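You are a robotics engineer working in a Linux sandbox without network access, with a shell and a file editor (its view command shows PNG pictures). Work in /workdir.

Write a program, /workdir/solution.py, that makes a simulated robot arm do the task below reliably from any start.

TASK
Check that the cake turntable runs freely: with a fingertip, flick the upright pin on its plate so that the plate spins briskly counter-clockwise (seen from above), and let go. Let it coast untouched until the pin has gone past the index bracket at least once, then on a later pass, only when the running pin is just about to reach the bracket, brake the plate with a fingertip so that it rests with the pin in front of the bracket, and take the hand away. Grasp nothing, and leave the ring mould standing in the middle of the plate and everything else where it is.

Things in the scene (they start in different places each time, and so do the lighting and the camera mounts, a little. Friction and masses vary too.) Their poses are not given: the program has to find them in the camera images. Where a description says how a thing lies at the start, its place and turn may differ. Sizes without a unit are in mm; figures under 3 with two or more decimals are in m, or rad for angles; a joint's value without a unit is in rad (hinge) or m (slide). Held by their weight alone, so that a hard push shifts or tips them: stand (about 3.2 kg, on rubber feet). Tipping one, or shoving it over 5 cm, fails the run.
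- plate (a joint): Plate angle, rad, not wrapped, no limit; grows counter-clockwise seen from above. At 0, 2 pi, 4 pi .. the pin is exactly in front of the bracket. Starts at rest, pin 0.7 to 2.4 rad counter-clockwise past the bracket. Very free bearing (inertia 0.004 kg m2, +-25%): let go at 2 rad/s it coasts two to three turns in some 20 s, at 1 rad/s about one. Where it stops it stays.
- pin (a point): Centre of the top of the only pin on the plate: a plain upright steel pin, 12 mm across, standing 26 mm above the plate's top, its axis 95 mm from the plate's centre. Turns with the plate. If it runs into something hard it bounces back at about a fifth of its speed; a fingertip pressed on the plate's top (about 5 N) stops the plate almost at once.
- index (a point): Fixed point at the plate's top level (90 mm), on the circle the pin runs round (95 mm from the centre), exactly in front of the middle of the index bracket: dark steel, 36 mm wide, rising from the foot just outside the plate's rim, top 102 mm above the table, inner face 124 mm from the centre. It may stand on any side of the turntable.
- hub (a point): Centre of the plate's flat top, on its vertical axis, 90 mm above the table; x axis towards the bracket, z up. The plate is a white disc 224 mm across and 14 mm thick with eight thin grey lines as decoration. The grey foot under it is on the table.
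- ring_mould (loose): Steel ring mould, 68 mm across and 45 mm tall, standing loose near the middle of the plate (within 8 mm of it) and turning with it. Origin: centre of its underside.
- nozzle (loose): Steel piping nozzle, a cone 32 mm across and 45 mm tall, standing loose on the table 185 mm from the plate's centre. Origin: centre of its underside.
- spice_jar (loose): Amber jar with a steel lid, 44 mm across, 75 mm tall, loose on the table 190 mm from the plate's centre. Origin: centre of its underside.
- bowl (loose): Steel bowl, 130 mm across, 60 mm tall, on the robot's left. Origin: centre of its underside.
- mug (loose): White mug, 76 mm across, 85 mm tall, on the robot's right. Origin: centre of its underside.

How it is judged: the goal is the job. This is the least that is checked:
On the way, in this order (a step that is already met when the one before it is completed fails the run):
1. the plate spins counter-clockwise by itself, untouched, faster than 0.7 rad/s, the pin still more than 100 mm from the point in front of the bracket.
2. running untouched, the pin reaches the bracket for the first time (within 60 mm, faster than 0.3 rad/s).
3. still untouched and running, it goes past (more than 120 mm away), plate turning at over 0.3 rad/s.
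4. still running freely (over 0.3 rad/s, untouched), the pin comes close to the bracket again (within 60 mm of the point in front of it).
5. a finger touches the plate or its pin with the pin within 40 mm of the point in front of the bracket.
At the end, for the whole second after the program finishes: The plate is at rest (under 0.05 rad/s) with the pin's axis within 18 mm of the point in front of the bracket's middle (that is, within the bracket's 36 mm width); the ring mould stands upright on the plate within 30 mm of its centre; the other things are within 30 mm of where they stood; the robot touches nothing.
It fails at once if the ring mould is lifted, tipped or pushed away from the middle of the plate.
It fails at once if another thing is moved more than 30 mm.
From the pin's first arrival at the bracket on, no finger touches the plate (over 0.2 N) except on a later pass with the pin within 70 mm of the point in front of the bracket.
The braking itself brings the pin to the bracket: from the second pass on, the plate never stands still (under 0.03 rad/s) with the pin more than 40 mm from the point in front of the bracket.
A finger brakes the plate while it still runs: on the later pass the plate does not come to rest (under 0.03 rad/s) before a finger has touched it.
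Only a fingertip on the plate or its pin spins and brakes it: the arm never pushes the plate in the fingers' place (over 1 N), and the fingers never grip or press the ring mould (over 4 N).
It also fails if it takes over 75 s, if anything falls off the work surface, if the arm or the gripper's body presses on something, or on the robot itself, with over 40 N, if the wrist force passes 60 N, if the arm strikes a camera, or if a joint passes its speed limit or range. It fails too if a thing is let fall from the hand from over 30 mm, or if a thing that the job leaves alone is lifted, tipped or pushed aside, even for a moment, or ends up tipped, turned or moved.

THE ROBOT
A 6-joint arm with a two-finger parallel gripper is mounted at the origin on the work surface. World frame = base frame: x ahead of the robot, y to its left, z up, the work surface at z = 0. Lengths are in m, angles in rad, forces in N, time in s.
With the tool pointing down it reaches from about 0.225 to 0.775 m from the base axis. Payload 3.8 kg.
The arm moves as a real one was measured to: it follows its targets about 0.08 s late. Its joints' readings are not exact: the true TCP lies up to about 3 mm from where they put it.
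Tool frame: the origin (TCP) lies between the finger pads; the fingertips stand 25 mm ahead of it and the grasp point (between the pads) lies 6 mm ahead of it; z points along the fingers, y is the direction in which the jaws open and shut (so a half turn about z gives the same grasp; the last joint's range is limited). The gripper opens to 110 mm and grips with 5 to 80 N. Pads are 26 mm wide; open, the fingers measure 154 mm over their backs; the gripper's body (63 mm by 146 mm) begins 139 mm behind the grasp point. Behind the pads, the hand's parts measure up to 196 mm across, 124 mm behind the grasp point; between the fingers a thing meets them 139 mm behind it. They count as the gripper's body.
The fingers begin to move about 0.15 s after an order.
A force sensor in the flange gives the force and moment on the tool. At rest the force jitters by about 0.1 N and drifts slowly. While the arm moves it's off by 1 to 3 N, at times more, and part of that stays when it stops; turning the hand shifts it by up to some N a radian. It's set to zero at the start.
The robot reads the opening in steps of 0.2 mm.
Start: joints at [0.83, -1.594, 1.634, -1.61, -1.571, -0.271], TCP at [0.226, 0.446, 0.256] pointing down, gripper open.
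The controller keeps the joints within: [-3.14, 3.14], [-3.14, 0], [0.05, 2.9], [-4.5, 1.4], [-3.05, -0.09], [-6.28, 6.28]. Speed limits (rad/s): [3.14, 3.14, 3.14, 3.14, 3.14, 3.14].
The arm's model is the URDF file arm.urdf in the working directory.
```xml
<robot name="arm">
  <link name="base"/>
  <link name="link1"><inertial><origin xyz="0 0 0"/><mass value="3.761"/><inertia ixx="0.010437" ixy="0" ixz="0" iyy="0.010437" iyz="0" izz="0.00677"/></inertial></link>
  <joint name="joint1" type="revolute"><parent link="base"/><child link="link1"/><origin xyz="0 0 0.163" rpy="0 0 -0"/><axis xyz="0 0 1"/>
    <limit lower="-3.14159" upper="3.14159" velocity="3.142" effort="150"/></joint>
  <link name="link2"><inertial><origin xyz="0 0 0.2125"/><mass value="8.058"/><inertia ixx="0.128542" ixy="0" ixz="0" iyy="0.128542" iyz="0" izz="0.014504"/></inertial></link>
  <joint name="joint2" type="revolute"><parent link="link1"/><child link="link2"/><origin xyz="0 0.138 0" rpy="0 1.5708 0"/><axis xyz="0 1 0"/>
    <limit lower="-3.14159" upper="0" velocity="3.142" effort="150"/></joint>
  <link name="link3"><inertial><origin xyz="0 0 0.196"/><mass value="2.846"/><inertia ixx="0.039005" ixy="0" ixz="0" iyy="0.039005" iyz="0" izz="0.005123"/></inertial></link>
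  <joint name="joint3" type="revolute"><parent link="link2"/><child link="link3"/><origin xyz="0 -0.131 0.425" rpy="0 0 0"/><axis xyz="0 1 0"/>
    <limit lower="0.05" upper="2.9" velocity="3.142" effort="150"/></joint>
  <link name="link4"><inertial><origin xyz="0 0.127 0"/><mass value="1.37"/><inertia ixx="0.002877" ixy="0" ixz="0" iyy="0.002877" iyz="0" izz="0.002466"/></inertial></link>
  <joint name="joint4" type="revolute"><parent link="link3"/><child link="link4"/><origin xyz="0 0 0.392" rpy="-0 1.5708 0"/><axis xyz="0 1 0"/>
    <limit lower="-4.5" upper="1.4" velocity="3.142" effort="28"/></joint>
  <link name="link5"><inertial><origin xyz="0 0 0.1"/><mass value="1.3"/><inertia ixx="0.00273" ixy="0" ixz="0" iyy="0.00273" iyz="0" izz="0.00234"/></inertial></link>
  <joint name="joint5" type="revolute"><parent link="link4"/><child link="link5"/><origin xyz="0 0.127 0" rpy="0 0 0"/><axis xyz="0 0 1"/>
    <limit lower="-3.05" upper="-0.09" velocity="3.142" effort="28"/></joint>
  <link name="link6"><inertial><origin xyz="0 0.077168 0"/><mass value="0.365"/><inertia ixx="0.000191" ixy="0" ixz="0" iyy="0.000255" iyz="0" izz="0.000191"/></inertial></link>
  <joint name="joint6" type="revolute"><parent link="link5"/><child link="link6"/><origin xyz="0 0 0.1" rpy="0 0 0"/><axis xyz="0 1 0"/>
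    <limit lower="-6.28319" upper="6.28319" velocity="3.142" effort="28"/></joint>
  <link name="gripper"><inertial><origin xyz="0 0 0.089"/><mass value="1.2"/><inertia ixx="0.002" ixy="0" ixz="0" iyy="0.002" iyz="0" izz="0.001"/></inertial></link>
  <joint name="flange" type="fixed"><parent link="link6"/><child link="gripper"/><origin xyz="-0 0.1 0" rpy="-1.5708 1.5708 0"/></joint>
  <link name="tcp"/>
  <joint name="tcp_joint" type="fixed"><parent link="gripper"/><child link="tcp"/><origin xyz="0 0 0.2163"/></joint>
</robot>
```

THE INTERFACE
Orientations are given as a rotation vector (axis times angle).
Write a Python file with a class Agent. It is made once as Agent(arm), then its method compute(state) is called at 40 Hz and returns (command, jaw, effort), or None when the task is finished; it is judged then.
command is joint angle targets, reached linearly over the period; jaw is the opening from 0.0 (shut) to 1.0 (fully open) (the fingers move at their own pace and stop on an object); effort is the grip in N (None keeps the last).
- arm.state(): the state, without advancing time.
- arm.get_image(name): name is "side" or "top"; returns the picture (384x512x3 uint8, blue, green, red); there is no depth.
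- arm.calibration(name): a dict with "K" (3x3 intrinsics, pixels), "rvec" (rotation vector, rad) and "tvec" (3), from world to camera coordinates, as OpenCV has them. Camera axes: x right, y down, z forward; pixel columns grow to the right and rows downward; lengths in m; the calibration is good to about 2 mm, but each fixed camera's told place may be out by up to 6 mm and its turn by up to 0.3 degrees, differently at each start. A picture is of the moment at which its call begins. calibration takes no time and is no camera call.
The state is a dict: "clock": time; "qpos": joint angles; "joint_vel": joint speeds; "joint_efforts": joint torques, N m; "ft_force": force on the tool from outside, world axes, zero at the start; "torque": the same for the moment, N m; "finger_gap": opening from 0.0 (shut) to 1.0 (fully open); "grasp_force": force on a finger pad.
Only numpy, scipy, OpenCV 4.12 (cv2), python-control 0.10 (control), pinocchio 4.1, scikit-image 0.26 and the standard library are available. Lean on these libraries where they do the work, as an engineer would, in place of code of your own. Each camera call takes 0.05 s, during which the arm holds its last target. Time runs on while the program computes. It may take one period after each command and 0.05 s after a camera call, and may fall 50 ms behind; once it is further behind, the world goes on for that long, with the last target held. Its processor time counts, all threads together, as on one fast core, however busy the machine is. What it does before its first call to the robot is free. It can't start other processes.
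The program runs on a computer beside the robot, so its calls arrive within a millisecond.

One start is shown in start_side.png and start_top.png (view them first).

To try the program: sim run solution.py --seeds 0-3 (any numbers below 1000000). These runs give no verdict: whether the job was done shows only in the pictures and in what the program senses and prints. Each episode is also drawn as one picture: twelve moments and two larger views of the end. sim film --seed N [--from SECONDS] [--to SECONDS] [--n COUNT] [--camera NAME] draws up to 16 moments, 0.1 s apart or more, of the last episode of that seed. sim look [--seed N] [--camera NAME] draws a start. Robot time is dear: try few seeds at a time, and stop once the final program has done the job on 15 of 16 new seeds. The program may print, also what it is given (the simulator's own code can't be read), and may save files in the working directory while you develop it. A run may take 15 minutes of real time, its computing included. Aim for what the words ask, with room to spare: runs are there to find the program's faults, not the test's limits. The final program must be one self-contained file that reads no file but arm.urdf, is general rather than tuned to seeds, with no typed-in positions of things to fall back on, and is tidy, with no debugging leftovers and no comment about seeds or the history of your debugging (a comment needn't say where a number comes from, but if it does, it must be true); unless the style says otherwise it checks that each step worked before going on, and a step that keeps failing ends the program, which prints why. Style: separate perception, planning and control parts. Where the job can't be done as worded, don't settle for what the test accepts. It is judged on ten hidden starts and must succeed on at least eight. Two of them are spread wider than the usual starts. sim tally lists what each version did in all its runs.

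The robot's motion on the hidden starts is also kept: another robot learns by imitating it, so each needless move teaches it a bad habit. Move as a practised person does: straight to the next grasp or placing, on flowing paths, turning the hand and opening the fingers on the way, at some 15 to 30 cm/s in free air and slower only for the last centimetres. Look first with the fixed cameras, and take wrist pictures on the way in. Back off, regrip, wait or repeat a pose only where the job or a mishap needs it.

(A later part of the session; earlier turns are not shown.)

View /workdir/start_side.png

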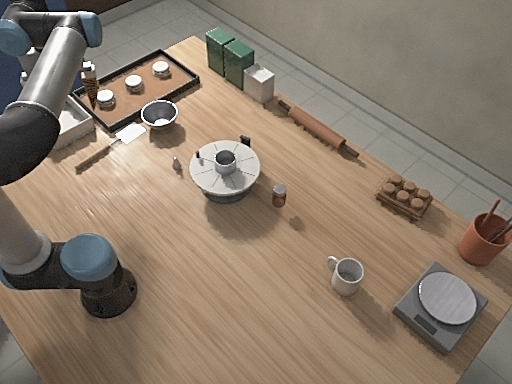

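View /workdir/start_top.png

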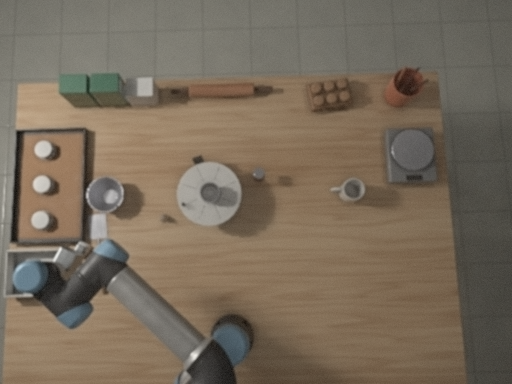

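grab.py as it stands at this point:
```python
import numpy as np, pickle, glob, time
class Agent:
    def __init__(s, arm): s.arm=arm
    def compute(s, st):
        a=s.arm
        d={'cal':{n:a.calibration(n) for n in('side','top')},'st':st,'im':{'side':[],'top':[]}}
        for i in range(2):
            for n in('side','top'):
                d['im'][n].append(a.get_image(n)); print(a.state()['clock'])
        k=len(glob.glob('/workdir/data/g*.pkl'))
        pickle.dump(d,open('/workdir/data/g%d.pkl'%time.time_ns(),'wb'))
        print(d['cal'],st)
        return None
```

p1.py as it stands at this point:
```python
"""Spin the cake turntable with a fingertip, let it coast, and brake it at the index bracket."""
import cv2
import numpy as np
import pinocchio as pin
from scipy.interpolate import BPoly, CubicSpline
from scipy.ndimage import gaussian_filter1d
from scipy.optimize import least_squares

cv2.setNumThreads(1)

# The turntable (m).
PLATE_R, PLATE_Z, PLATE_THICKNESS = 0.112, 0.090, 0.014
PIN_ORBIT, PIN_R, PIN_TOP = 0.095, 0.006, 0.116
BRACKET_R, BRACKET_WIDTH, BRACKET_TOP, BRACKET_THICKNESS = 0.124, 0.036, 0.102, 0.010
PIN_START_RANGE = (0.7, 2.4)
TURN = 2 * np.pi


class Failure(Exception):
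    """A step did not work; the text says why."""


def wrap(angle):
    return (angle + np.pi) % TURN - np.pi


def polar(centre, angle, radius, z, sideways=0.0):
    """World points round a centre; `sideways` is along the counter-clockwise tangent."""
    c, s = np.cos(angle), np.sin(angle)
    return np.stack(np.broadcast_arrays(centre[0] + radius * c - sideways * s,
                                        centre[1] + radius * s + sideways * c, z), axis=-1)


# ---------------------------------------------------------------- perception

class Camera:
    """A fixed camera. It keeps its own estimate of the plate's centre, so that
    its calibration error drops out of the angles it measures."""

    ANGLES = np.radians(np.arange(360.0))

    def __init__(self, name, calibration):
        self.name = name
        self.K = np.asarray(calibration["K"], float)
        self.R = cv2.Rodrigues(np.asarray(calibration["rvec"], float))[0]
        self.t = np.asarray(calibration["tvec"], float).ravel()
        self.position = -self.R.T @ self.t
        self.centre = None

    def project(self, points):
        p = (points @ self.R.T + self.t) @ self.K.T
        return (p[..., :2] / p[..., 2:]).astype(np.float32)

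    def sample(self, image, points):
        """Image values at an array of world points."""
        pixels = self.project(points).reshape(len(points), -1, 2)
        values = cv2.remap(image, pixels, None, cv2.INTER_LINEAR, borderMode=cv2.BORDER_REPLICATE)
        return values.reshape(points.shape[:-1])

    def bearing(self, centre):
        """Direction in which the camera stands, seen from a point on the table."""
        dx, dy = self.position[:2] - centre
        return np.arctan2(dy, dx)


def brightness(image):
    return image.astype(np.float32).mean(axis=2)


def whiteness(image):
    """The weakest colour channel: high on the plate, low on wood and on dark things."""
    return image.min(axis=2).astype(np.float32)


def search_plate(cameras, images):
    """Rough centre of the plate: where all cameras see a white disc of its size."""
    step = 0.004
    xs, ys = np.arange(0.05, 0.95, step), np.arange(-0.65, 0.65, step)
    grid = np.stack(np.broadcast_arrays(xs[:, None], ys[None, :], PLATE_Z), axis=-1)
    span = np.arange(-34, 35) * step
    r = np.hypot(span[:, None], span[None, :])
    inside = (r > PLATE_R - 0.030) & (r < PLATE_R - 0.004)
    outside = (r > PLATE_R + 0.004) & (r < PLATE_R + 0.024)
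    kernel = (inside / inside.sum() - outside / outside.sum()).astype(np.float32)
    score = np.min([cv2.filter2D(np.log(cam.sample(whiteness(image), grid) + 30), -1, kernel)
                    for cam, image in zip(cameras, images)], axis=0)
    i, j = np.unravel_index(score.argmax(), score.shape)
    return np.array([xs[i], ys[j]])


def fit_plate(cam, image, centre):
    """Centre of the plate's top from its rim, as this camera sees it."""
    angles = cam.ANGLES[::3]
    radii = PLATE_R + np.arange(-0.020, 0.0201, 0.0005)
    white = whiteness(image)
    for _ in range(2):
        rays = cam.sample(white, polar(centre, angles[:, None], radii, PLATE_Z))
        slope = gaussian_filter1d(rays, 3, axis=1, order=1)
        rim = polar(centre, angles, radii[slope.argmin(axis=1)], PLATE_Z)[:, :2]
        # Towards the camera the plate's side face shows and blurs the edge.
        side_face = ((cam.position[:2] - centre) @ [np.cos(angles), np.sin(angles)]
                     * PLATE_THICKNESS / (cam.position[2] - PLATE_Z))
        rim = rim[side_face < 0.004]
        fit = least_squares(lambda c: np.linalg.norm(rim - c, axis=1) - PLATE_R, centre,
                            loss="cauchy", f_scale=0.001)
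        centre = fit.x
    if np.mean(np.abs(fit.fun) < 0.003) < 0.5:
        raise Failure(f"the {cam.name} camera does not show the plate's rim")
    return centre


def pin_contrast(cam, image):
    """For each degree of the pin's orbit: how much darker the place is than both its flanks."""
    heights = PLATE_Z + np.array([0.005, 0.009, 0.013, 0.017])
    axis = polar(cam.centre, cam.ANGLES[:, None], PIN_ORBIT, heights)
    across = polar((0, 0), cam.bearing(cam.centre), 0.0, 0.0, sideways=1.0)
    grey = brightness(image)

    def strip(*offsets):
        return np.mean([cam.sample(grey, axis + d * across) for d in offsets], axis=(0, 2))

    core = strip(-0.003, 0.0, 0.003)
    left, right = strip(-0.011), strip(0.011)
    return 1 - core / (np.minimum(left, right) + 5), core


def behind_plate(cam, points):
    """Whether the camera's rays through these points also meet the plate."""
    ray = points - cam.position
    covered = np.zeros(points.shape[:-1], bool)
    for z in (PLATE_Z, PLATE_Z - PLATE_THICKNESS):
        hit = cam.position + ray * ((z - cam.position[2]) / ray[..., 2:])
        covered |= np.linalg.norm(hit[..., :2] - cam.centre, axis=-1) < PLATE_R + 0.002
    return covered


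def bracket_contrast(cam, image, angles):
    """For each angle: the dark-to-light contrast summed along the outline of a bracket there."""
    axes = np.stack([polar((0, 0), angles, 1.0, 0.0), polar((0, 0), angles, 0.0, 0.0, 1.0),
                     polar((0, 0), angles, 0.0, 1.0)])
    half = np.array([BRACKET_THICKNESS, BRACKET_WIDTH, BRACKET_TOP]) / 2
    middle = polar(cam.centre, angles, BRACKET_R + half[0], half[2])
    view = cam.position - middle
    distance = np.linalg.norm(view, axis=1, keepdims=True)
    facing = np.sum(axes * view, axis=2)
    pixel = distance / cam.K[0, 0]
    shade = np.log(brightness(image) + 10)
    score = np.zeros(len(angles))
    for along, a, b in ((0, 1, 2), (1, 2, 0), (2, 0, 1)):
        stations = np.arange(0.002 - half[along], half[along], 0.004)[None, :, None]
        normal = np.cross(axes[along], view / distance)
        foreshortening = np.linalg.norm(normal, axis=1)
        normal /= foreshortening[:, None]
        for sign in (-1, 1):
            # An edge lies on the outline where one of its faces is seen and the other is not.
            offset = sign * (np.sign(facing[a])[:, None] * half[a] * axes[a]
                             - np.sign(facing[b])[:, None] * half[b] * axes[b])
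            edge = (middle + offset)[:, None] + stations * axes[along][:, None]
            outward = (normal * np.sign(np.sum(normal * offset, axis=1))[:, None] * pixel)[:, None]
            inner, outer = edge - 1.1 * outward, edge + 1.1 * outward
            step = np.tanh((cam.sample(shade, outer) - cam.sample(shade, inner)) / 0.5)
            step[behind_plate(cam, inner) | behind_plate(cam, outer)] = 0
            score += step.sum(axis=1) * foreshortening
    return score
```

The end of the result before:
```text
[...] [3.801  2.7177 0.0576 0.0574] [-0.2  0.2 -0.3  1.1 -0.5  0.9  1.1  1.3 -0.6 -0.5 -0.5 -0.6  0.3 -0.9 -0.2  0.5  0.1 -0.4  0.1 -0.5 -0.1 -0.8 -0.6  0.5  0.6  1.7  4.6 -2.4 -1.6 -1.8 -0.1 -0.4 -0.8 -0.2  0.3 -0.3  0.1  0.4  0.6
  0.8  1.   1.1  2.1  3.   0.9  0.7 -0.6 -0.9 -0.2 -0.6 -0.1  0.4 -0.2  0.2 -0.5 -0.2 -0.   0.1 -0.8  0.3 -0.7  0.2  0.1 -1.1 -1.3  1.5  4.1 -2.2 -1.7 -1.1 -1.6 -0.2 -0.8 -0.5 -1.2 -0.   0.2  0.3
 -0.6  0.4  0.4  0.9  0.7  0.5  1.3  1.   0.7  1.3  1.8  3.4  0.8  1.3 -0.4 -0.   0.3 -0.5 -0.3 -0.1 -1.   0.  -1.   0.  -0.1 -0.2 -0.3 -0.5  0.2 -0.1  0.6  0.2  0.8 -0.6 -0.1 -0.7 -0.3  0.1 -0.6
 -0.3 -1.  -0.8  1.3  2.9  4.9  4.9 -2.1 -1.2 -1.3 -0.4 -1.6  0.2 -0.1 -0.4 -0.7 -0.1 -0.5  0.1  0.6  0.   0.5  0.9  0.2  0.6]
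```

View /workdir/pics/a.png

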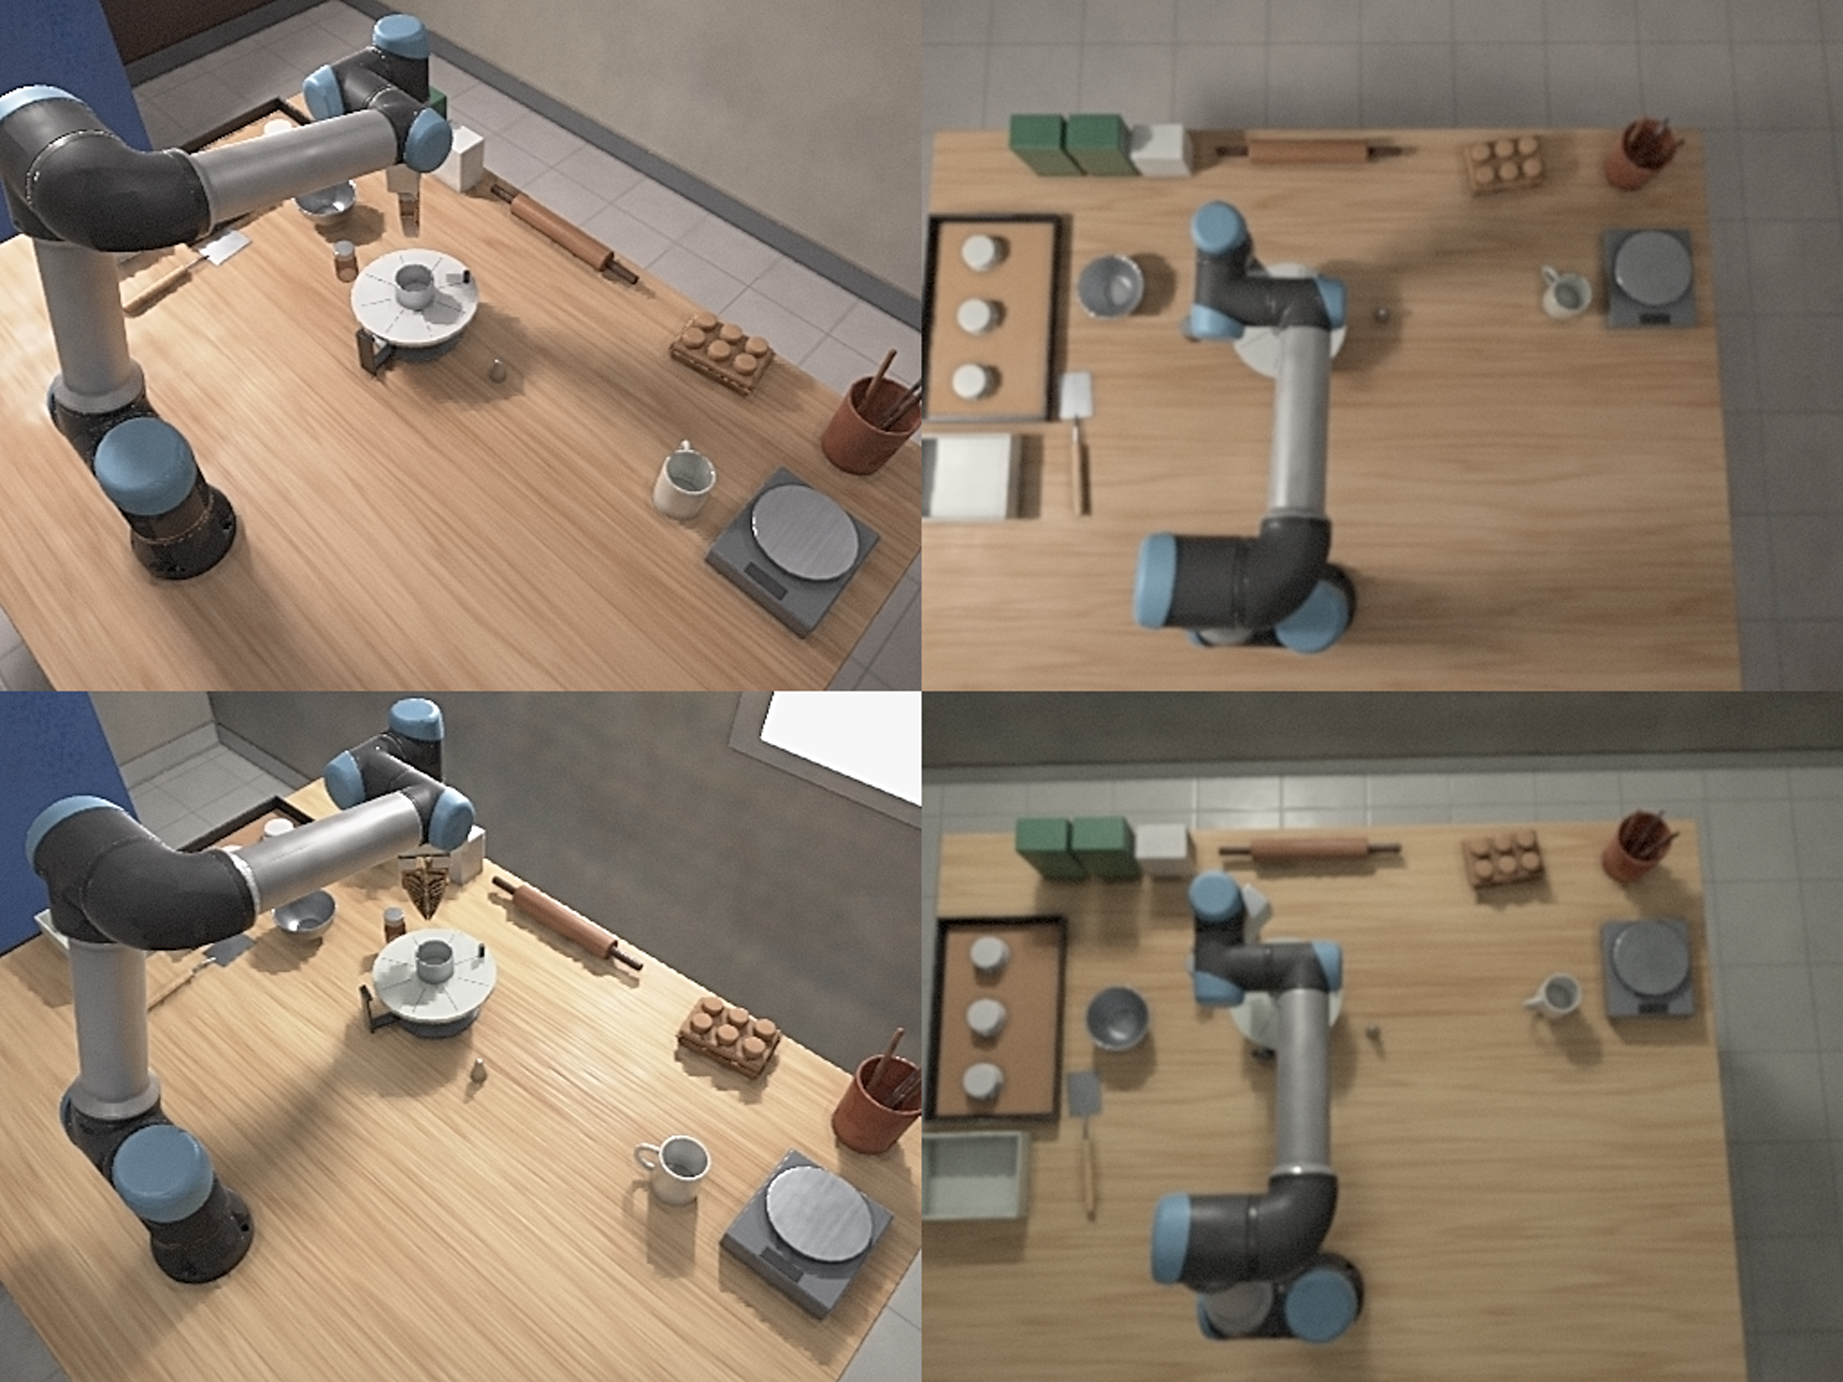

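```bash
cd /workdir; cat > v4.py <<'E'
import pickle,glob
from p1 import *
A0=[157,29,187,215,211,284,316,264,103,100]; r=[]
for i,(f,a0) in enumerate(zip(sorted(glob.glob('data/g*.pkl')),A0)):
    if i not in(0,2,5,6,7,8): continue
    d=pickle.load(open(f,'rb'))
    cams=[Camera(n,d['cal'][n]) for n in('side','top')]; ims=[d['im'][c.name][0] for c in cams]
    c=cams[0]; c.centre=fit_plate(c,ims[0],search_plate(cams,ims)); A=np.radians(a0)
    im=np.mean(d['im']['side'],0).astype(np.uint8)
    u=c.project(polar(c.centre,A,.12,.05)).astype(int); k=14
    v=cv2.resize(im[u[1]-22:u[1]+22,u[0]-22:u[0]+22],None,fx=k,fy=k,interpolation=cv2.INTER_LINEAR)
    v=(255*(v/255.)**.7).astype(np.uint8)
    for R,Z,W,col in(((.130,.136),(0,.102),.018,(0,255,0)),((.124,.136),(.094,.102),.018,(0,0,255)),((.085,.136),(0,.008),.018,(255,0,0))):
        P=np.array([polar(c.centre,A,rr,z,w) for rr in R for z in Z for w in(-W,W)])
        cv2.polylines(v,[cv2.convexHull(((c.project(P)-u+22+.5)*k).astype(np.int32))],True,col,1)
    r.append(v)
cv2.imwrite('pics/a.png',np.vstack([np.hstack(r[:3]),np.hstack(r[3:])]))
E
python3 v4.py
```

View /workdir/pics/a.png

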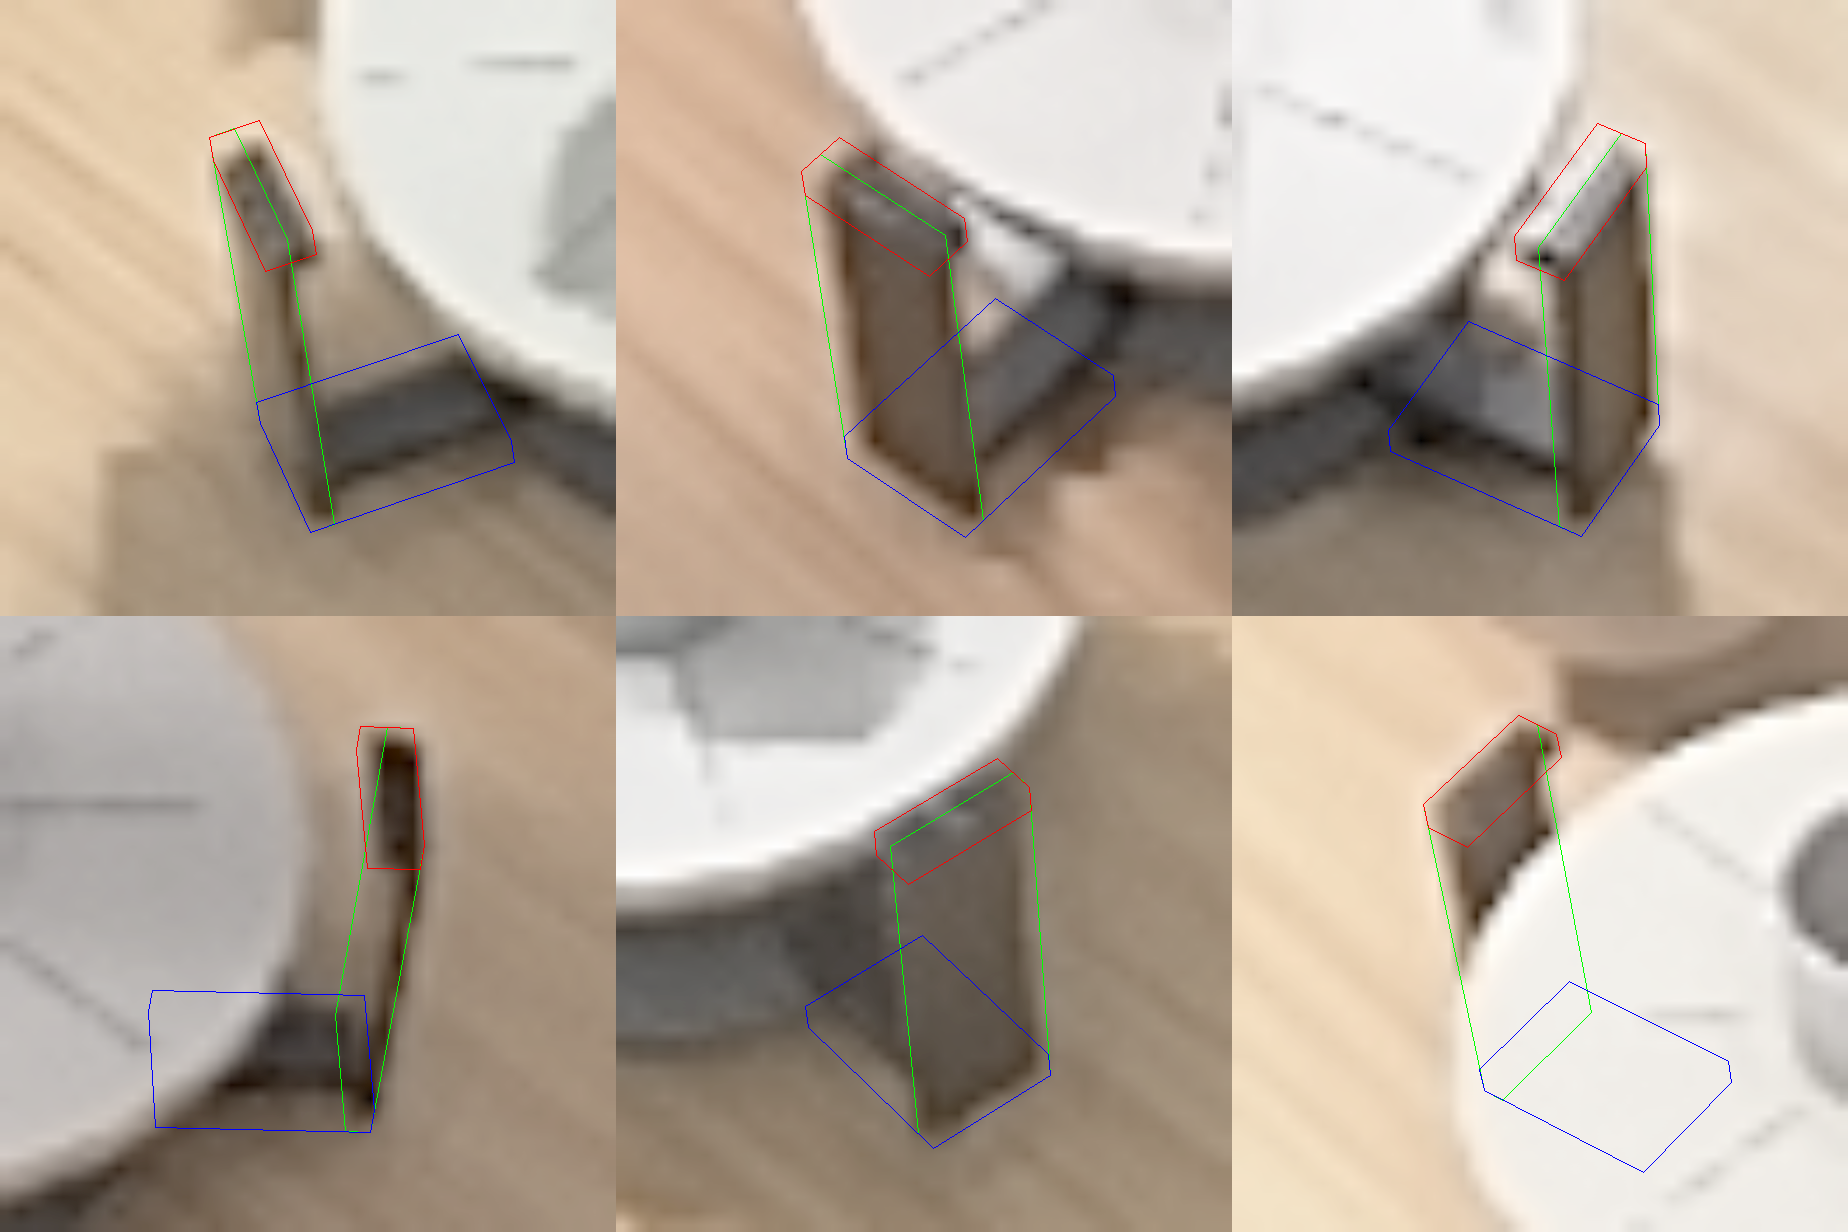

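```bash
cd /workdir; sed -i 's/; print(a.state()\[.clock.\])//; /print(d/d' grab.py; sim run grab.py --seeds 20-39 >/dev/null; ls data | wc -l
python3 - <<'E'
s=open('p1.py').read()
s=s[:s.index('def bracket_contrast')]
s=s.replace("BRACKET_R, BRACKET_WIDTH, BRACKET_TOP, BRACKET_THICKNESS = 0.124, 0.036, 0.102, 0.010\n",
'''BRACKET_BOXES = np.array([[[0.131, -0.018, 0.000], [0.135, 0.018, 0.102]],
                          [[0.124, -0.018, 0.098], [0.135, 0.018, 0.102]],
                          [[0.090, -0.011, 0.002], [0.133, 0.011, 0.010]]])
''')
s+='''def on_bracket(eye, points):
    """Whether rays from the eye through these points (bracket frame) meet the bracket."""
    ray = points - eye
    covered = np.zeros(points.shape[:-1], bool)
    for low, high in BRACKET_BOXES:
        a, b = (low - eye) / ray, (high - eye) / ray
        covered |= np.minimum(a, b).max(axis=-1) < np.maximum(a, b).min(axis=-1)
    return covered


def bracket_edges():
    """Points along the edges of the bracket's boxes, and each edge's direction."""
    points, directions = [], []
    for box in BRACKET_BOXES:
        for along in range(3):
            for i, j in np.ndindex(2, 2):
                count = round((box[1, along] - box[0, along]) / 0.005)
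                for share in (np.arange(count) + 0.5) / count:
                    corner = np.roll([share, i, j], along)
                    points.append(box[0] + corner * (box[1] - box[0]))
                    directions.append(np.eye(3)[along])
    return np.array(points), np.array(directions)


def bracket_contrast(cam, image, angles):
    """For each angle: the dark-to-light contrast summed along the outline of a bracket there."""
    shade = np.log(brightness(image) + 10)
    edges, directions = bracket_edges()
    origin = np.append(cam.centre, 0.0)
    scores = []
    for angle in angles:
        rotation = cv2.Rodrigues(np.array([0.0, 0.0, angle]))[0]
        eye = (cam.position - origin) @ rotation
        distance = np.linalg.norm(eye)
        normal = np.cross(directions, eye / distance)
        length = np.linalg.norm(normal, axis=1)
        normal /= length[:, None]
        # +1 or -1 where the bracket lies on one side of an edge only, else 0.
        side = (on_bracket(eye, edges - 0.0003 * normal).astype(int)
                - on_bracket(eye, edges + 0.0003 * normal))
        on = side != 0
        pixel = side[on, None] * normal[on] * distance / cam.K[0, 0]
        pair = np.stack([edges[on] - 0.7 * pixel, edges[on] + 1.3 * pixel]) @ rotation.T + origin
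        inner, outer = cam.sample(shade, pair)
        seen = ~behind_plate(cam, pair).any(axis=0)
        scores.append(np.sum(np.tanh((outer - inner) / 0.5) * length[on] * seen))
    return np.array(scores)
'''
open('p1.py','w').write(s)
E
cat > v5.py <<'E'
import pickle,glob,time
from p1 import *
import p1
D=[]
for f in sorted(glob.glob('data/g*.pkl')):
    d=pickle.load(open(f,'rb'))
    cams=[Camera(n,d['cal'][n]) for n in('side','top')]; ims=[d['im'][c.name][0] for c in cams]
    c0=search_plate(cams,ims)
    for c,im in zip(cams,ims): c.centre=fit_plate(c,im,c0)
    an=np.radians(np.arange(0,360,2.)); t=time.time()
    B=[bracket_contrast(c,im,an) for c,im in zip(cams,ims)]; b=B[0]+B[1]; A=an[b.argmax()]
    pa=c.ANGLES[pin_contrast(cams[0],ims[0])[0].argmax()]
    top2=lambda p:'%3d %.1f (%.1f)'%(2*p.argmax(),p.max(),p[np.abs(wrap(an-an[p.argmax()]))>.4].max())
    print(c0.round(2),((cams[0].centre-cams[1].centre)*1e3).round(),top2(B[0]),'|',top2(B[1]),'|',top2(b),'pin %.2f'%((pa-A)%TURN),'%.2f'%(time.time()-t))
    D.append((cams,ims,A))
def setp(p):
    p1.BRACKET_BOXES=np.array([[[p[0],-p[2],p[9]],[p[1],p[2],102]],[[p[3],-p[2],p[4]],[p[1],p[2],102]],[[90,-p[5],p[6]],[133,p[5],p[7]]]])/1e3
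def ev(p):
    setp(p); return np.mean([bracket_contrast(c[0],i[0],A+np.radians(np.arange(-4,4.1,1))).max() for c,i,A in D])
p=np.array([131,135,18,124,98,11,2,10,0,0.]); best=ev(p)
for it in range(2):
  for k in(0,1,2,3,4,5,6,7,9):
    for dd in(1,-1):
        while True:
            q=p.copy(); q[k]+=dd; v=ev(q)
            if v>best+.02: p,best=q,v
            else: break
  print(p,best)
E
python3 v5.py
```

```text
32
[0.57 0.07] [  3. -18.] 158 36.0 (16.1) | 158 8.2 (2.7) | 158 44.2 (16.2) pin 1.24 0.30
[ 0.62 -0.06] [-2.  2.]  28 21.2 (8.8) |  30 18.5 (3.1) |  30 39.4 (11.9) pin 0.84 0.39
[0.53 0.05] [-10.  -3.] 188 28.4 (7.2) | 190 14.3 (3.5) | 188 40.2 (7.5) pin 2.15 0.43
[ 0.59 -0.15] [-0.  7.] 216 27.9 (2.8) | 216 14.7 (5.8) | 216 42.6 (7.8) pin 1.66 0.30
[0.56 0.  ] [-0.  2.] 212 13.9 (4.1) | 212 8.6 (7.3) | 212 22.4 (10.5) pin 1.69 0.44
[0.44 0.09] [2. 5.] 284 30.6 (9.3) | 282 29.5 (1.5) | 284 59.9 (10.0) pin 0.75 0.42
[ 0.61 -0.04] [7. 8.] 304 40.4 (4.1) | 316 14.7 (3.0) | 316 54.9 (8.0) pin 2.36 0.33
[0.54 0.21] [-3.  8.] 262 17.1 (8.6) | 262 12.3 (6.6) | 262 29.4 (14.2) pin 1.19 0.30
[0.51 0.16] [-5. -6.] 102 20.2 (4.9) | 102 19.7 (3.1) | 102 39.9 (6.2) pin 2.20 0.32
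[0.58 0.05] [-15.   5.]  98 10.7 (6.3) | 100 19.7 (6.9) | 100 29.9 (7.4) pin 1.92 0.29
[0.59 0.12] [-13.   3.] 222 11.2 (3.6) | 222 9.3 (3.4) | 222 20.5 (4.9) pin 1.80 0.31
[0.58 0.01] [1. 4.]   8 23.2 (6.7) |   8 25.6 (2.5) |   8 48.8 (8.1) pin 1.38 0.32
[ 0.52 -0.  ] [-3.  3.]  54 23.3 (3.3) |  54 16.2 (3.7) |  54 39.6 (5.9) pin 1.41 0.30
[0.56 0.09] [-15. -13.] 216 11.4 (1.7) | 214 9.7 (3.2) | 214 20.9 (4.0) pin 1.73 0.30
[ 0.53 -0.11] [10.  6.] 304 41.5 (4.6) | 312 14.4 (3.6) | 312 49.1 (6.5) pin 0.72 0.30
[ 0.65 -0.15] [10.  2.]  76 22.2 (8.1) |  78 26.0 (3.0) |  76 43.6 (10.3) pin 2.09 0.32
[0.43 0.03] [  4. -16.]   2 24.9 (8.6) |   2 17.4 (2.1) |   2 42.3 (9.6) pin 1.66 0.31
[ 0.59 -0.15] [-12.   4.] 298 71.6 (8.3) | 298 6.9 (3.0) | 298 78.5 (6.7) pin 2.25 0.30
[0.51 0.23] [ 0. -8.] 194 29.0 (11.1) | 196 17.0 (9.5) | 194 42.4 (17.0) pin 0.79 0.32
[0.58 0.11] [-2. -2.] 276 16.8 (5.5) | 280 5.4 (4.3) | 276 22.1 (8.5) pin 0.91 0.29
[ 0.5  -0.03] [6. 1.]  34 11.3 (5.3) |  34 13.2 (3.2) |  34 24.5 (5.8) pin 2.06 0.31
[ 0.61 -0.  ] [-19.  -4.] 350 25.8 (7.9) | 350 16.9 (2.5) | 350 42.7 (9.8) pin 1.87 0.30
[ 0.45 -0.07] [ 4. -5.] 298 18.1 (7.8) | 298 8.7 (3.3) | 298 26.8 (11.1) pin 1.85 0.30
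[ 0.48 -0.05] [-5. -4.] 274 14.8 (7.9) | 272 13.7 (3.2) | 272 28.4 (8.5) pin 1.71 0.29
[0.47 0.15] [1. 5.]  54 29.6 (4.5) |  54 16.6 (2.1) |  54 46.2 (5.2) pin 1.45 0.27
[ 0.62 -0.07] [-12.  -6.] 158 30.5 (11.6) | 160 9.5 (3.2) | 160 37.9 (11.8) pin 0.87 0.27
[ 0.54 -0.09] [2. 6.] 324 34.6 (8.4) | 326 14.1 (3.2) | 324 47.9 (9.8) pin 1.88 0.28
[ 0.63 -0.07] [-4.  2.]  72 21.8 (2.6) |  72 22.6 (2.2) |  72 44.4 (3.0) pin 1.27 0.29
[ 0.59 -0.11] [-1.  3.]  48 15.8 (3.7) |  48 17.2 (3.3) |  48 32.9 (4.8) pin 2.30 0.28
[0.61 0.08] [-2. -2.] 292 23.6 (5.6) | 292 8.9 (4.5) | 292 32.4 (7.4) pin 1.68 0.28
[132. 133.  19. 125.  99.   9.   0.  10.   0.   0.] 29.27689949646843
[132. 133.  19. 125.  99.   9.   0.  10.   0.   0.] 29.27689949646843
```

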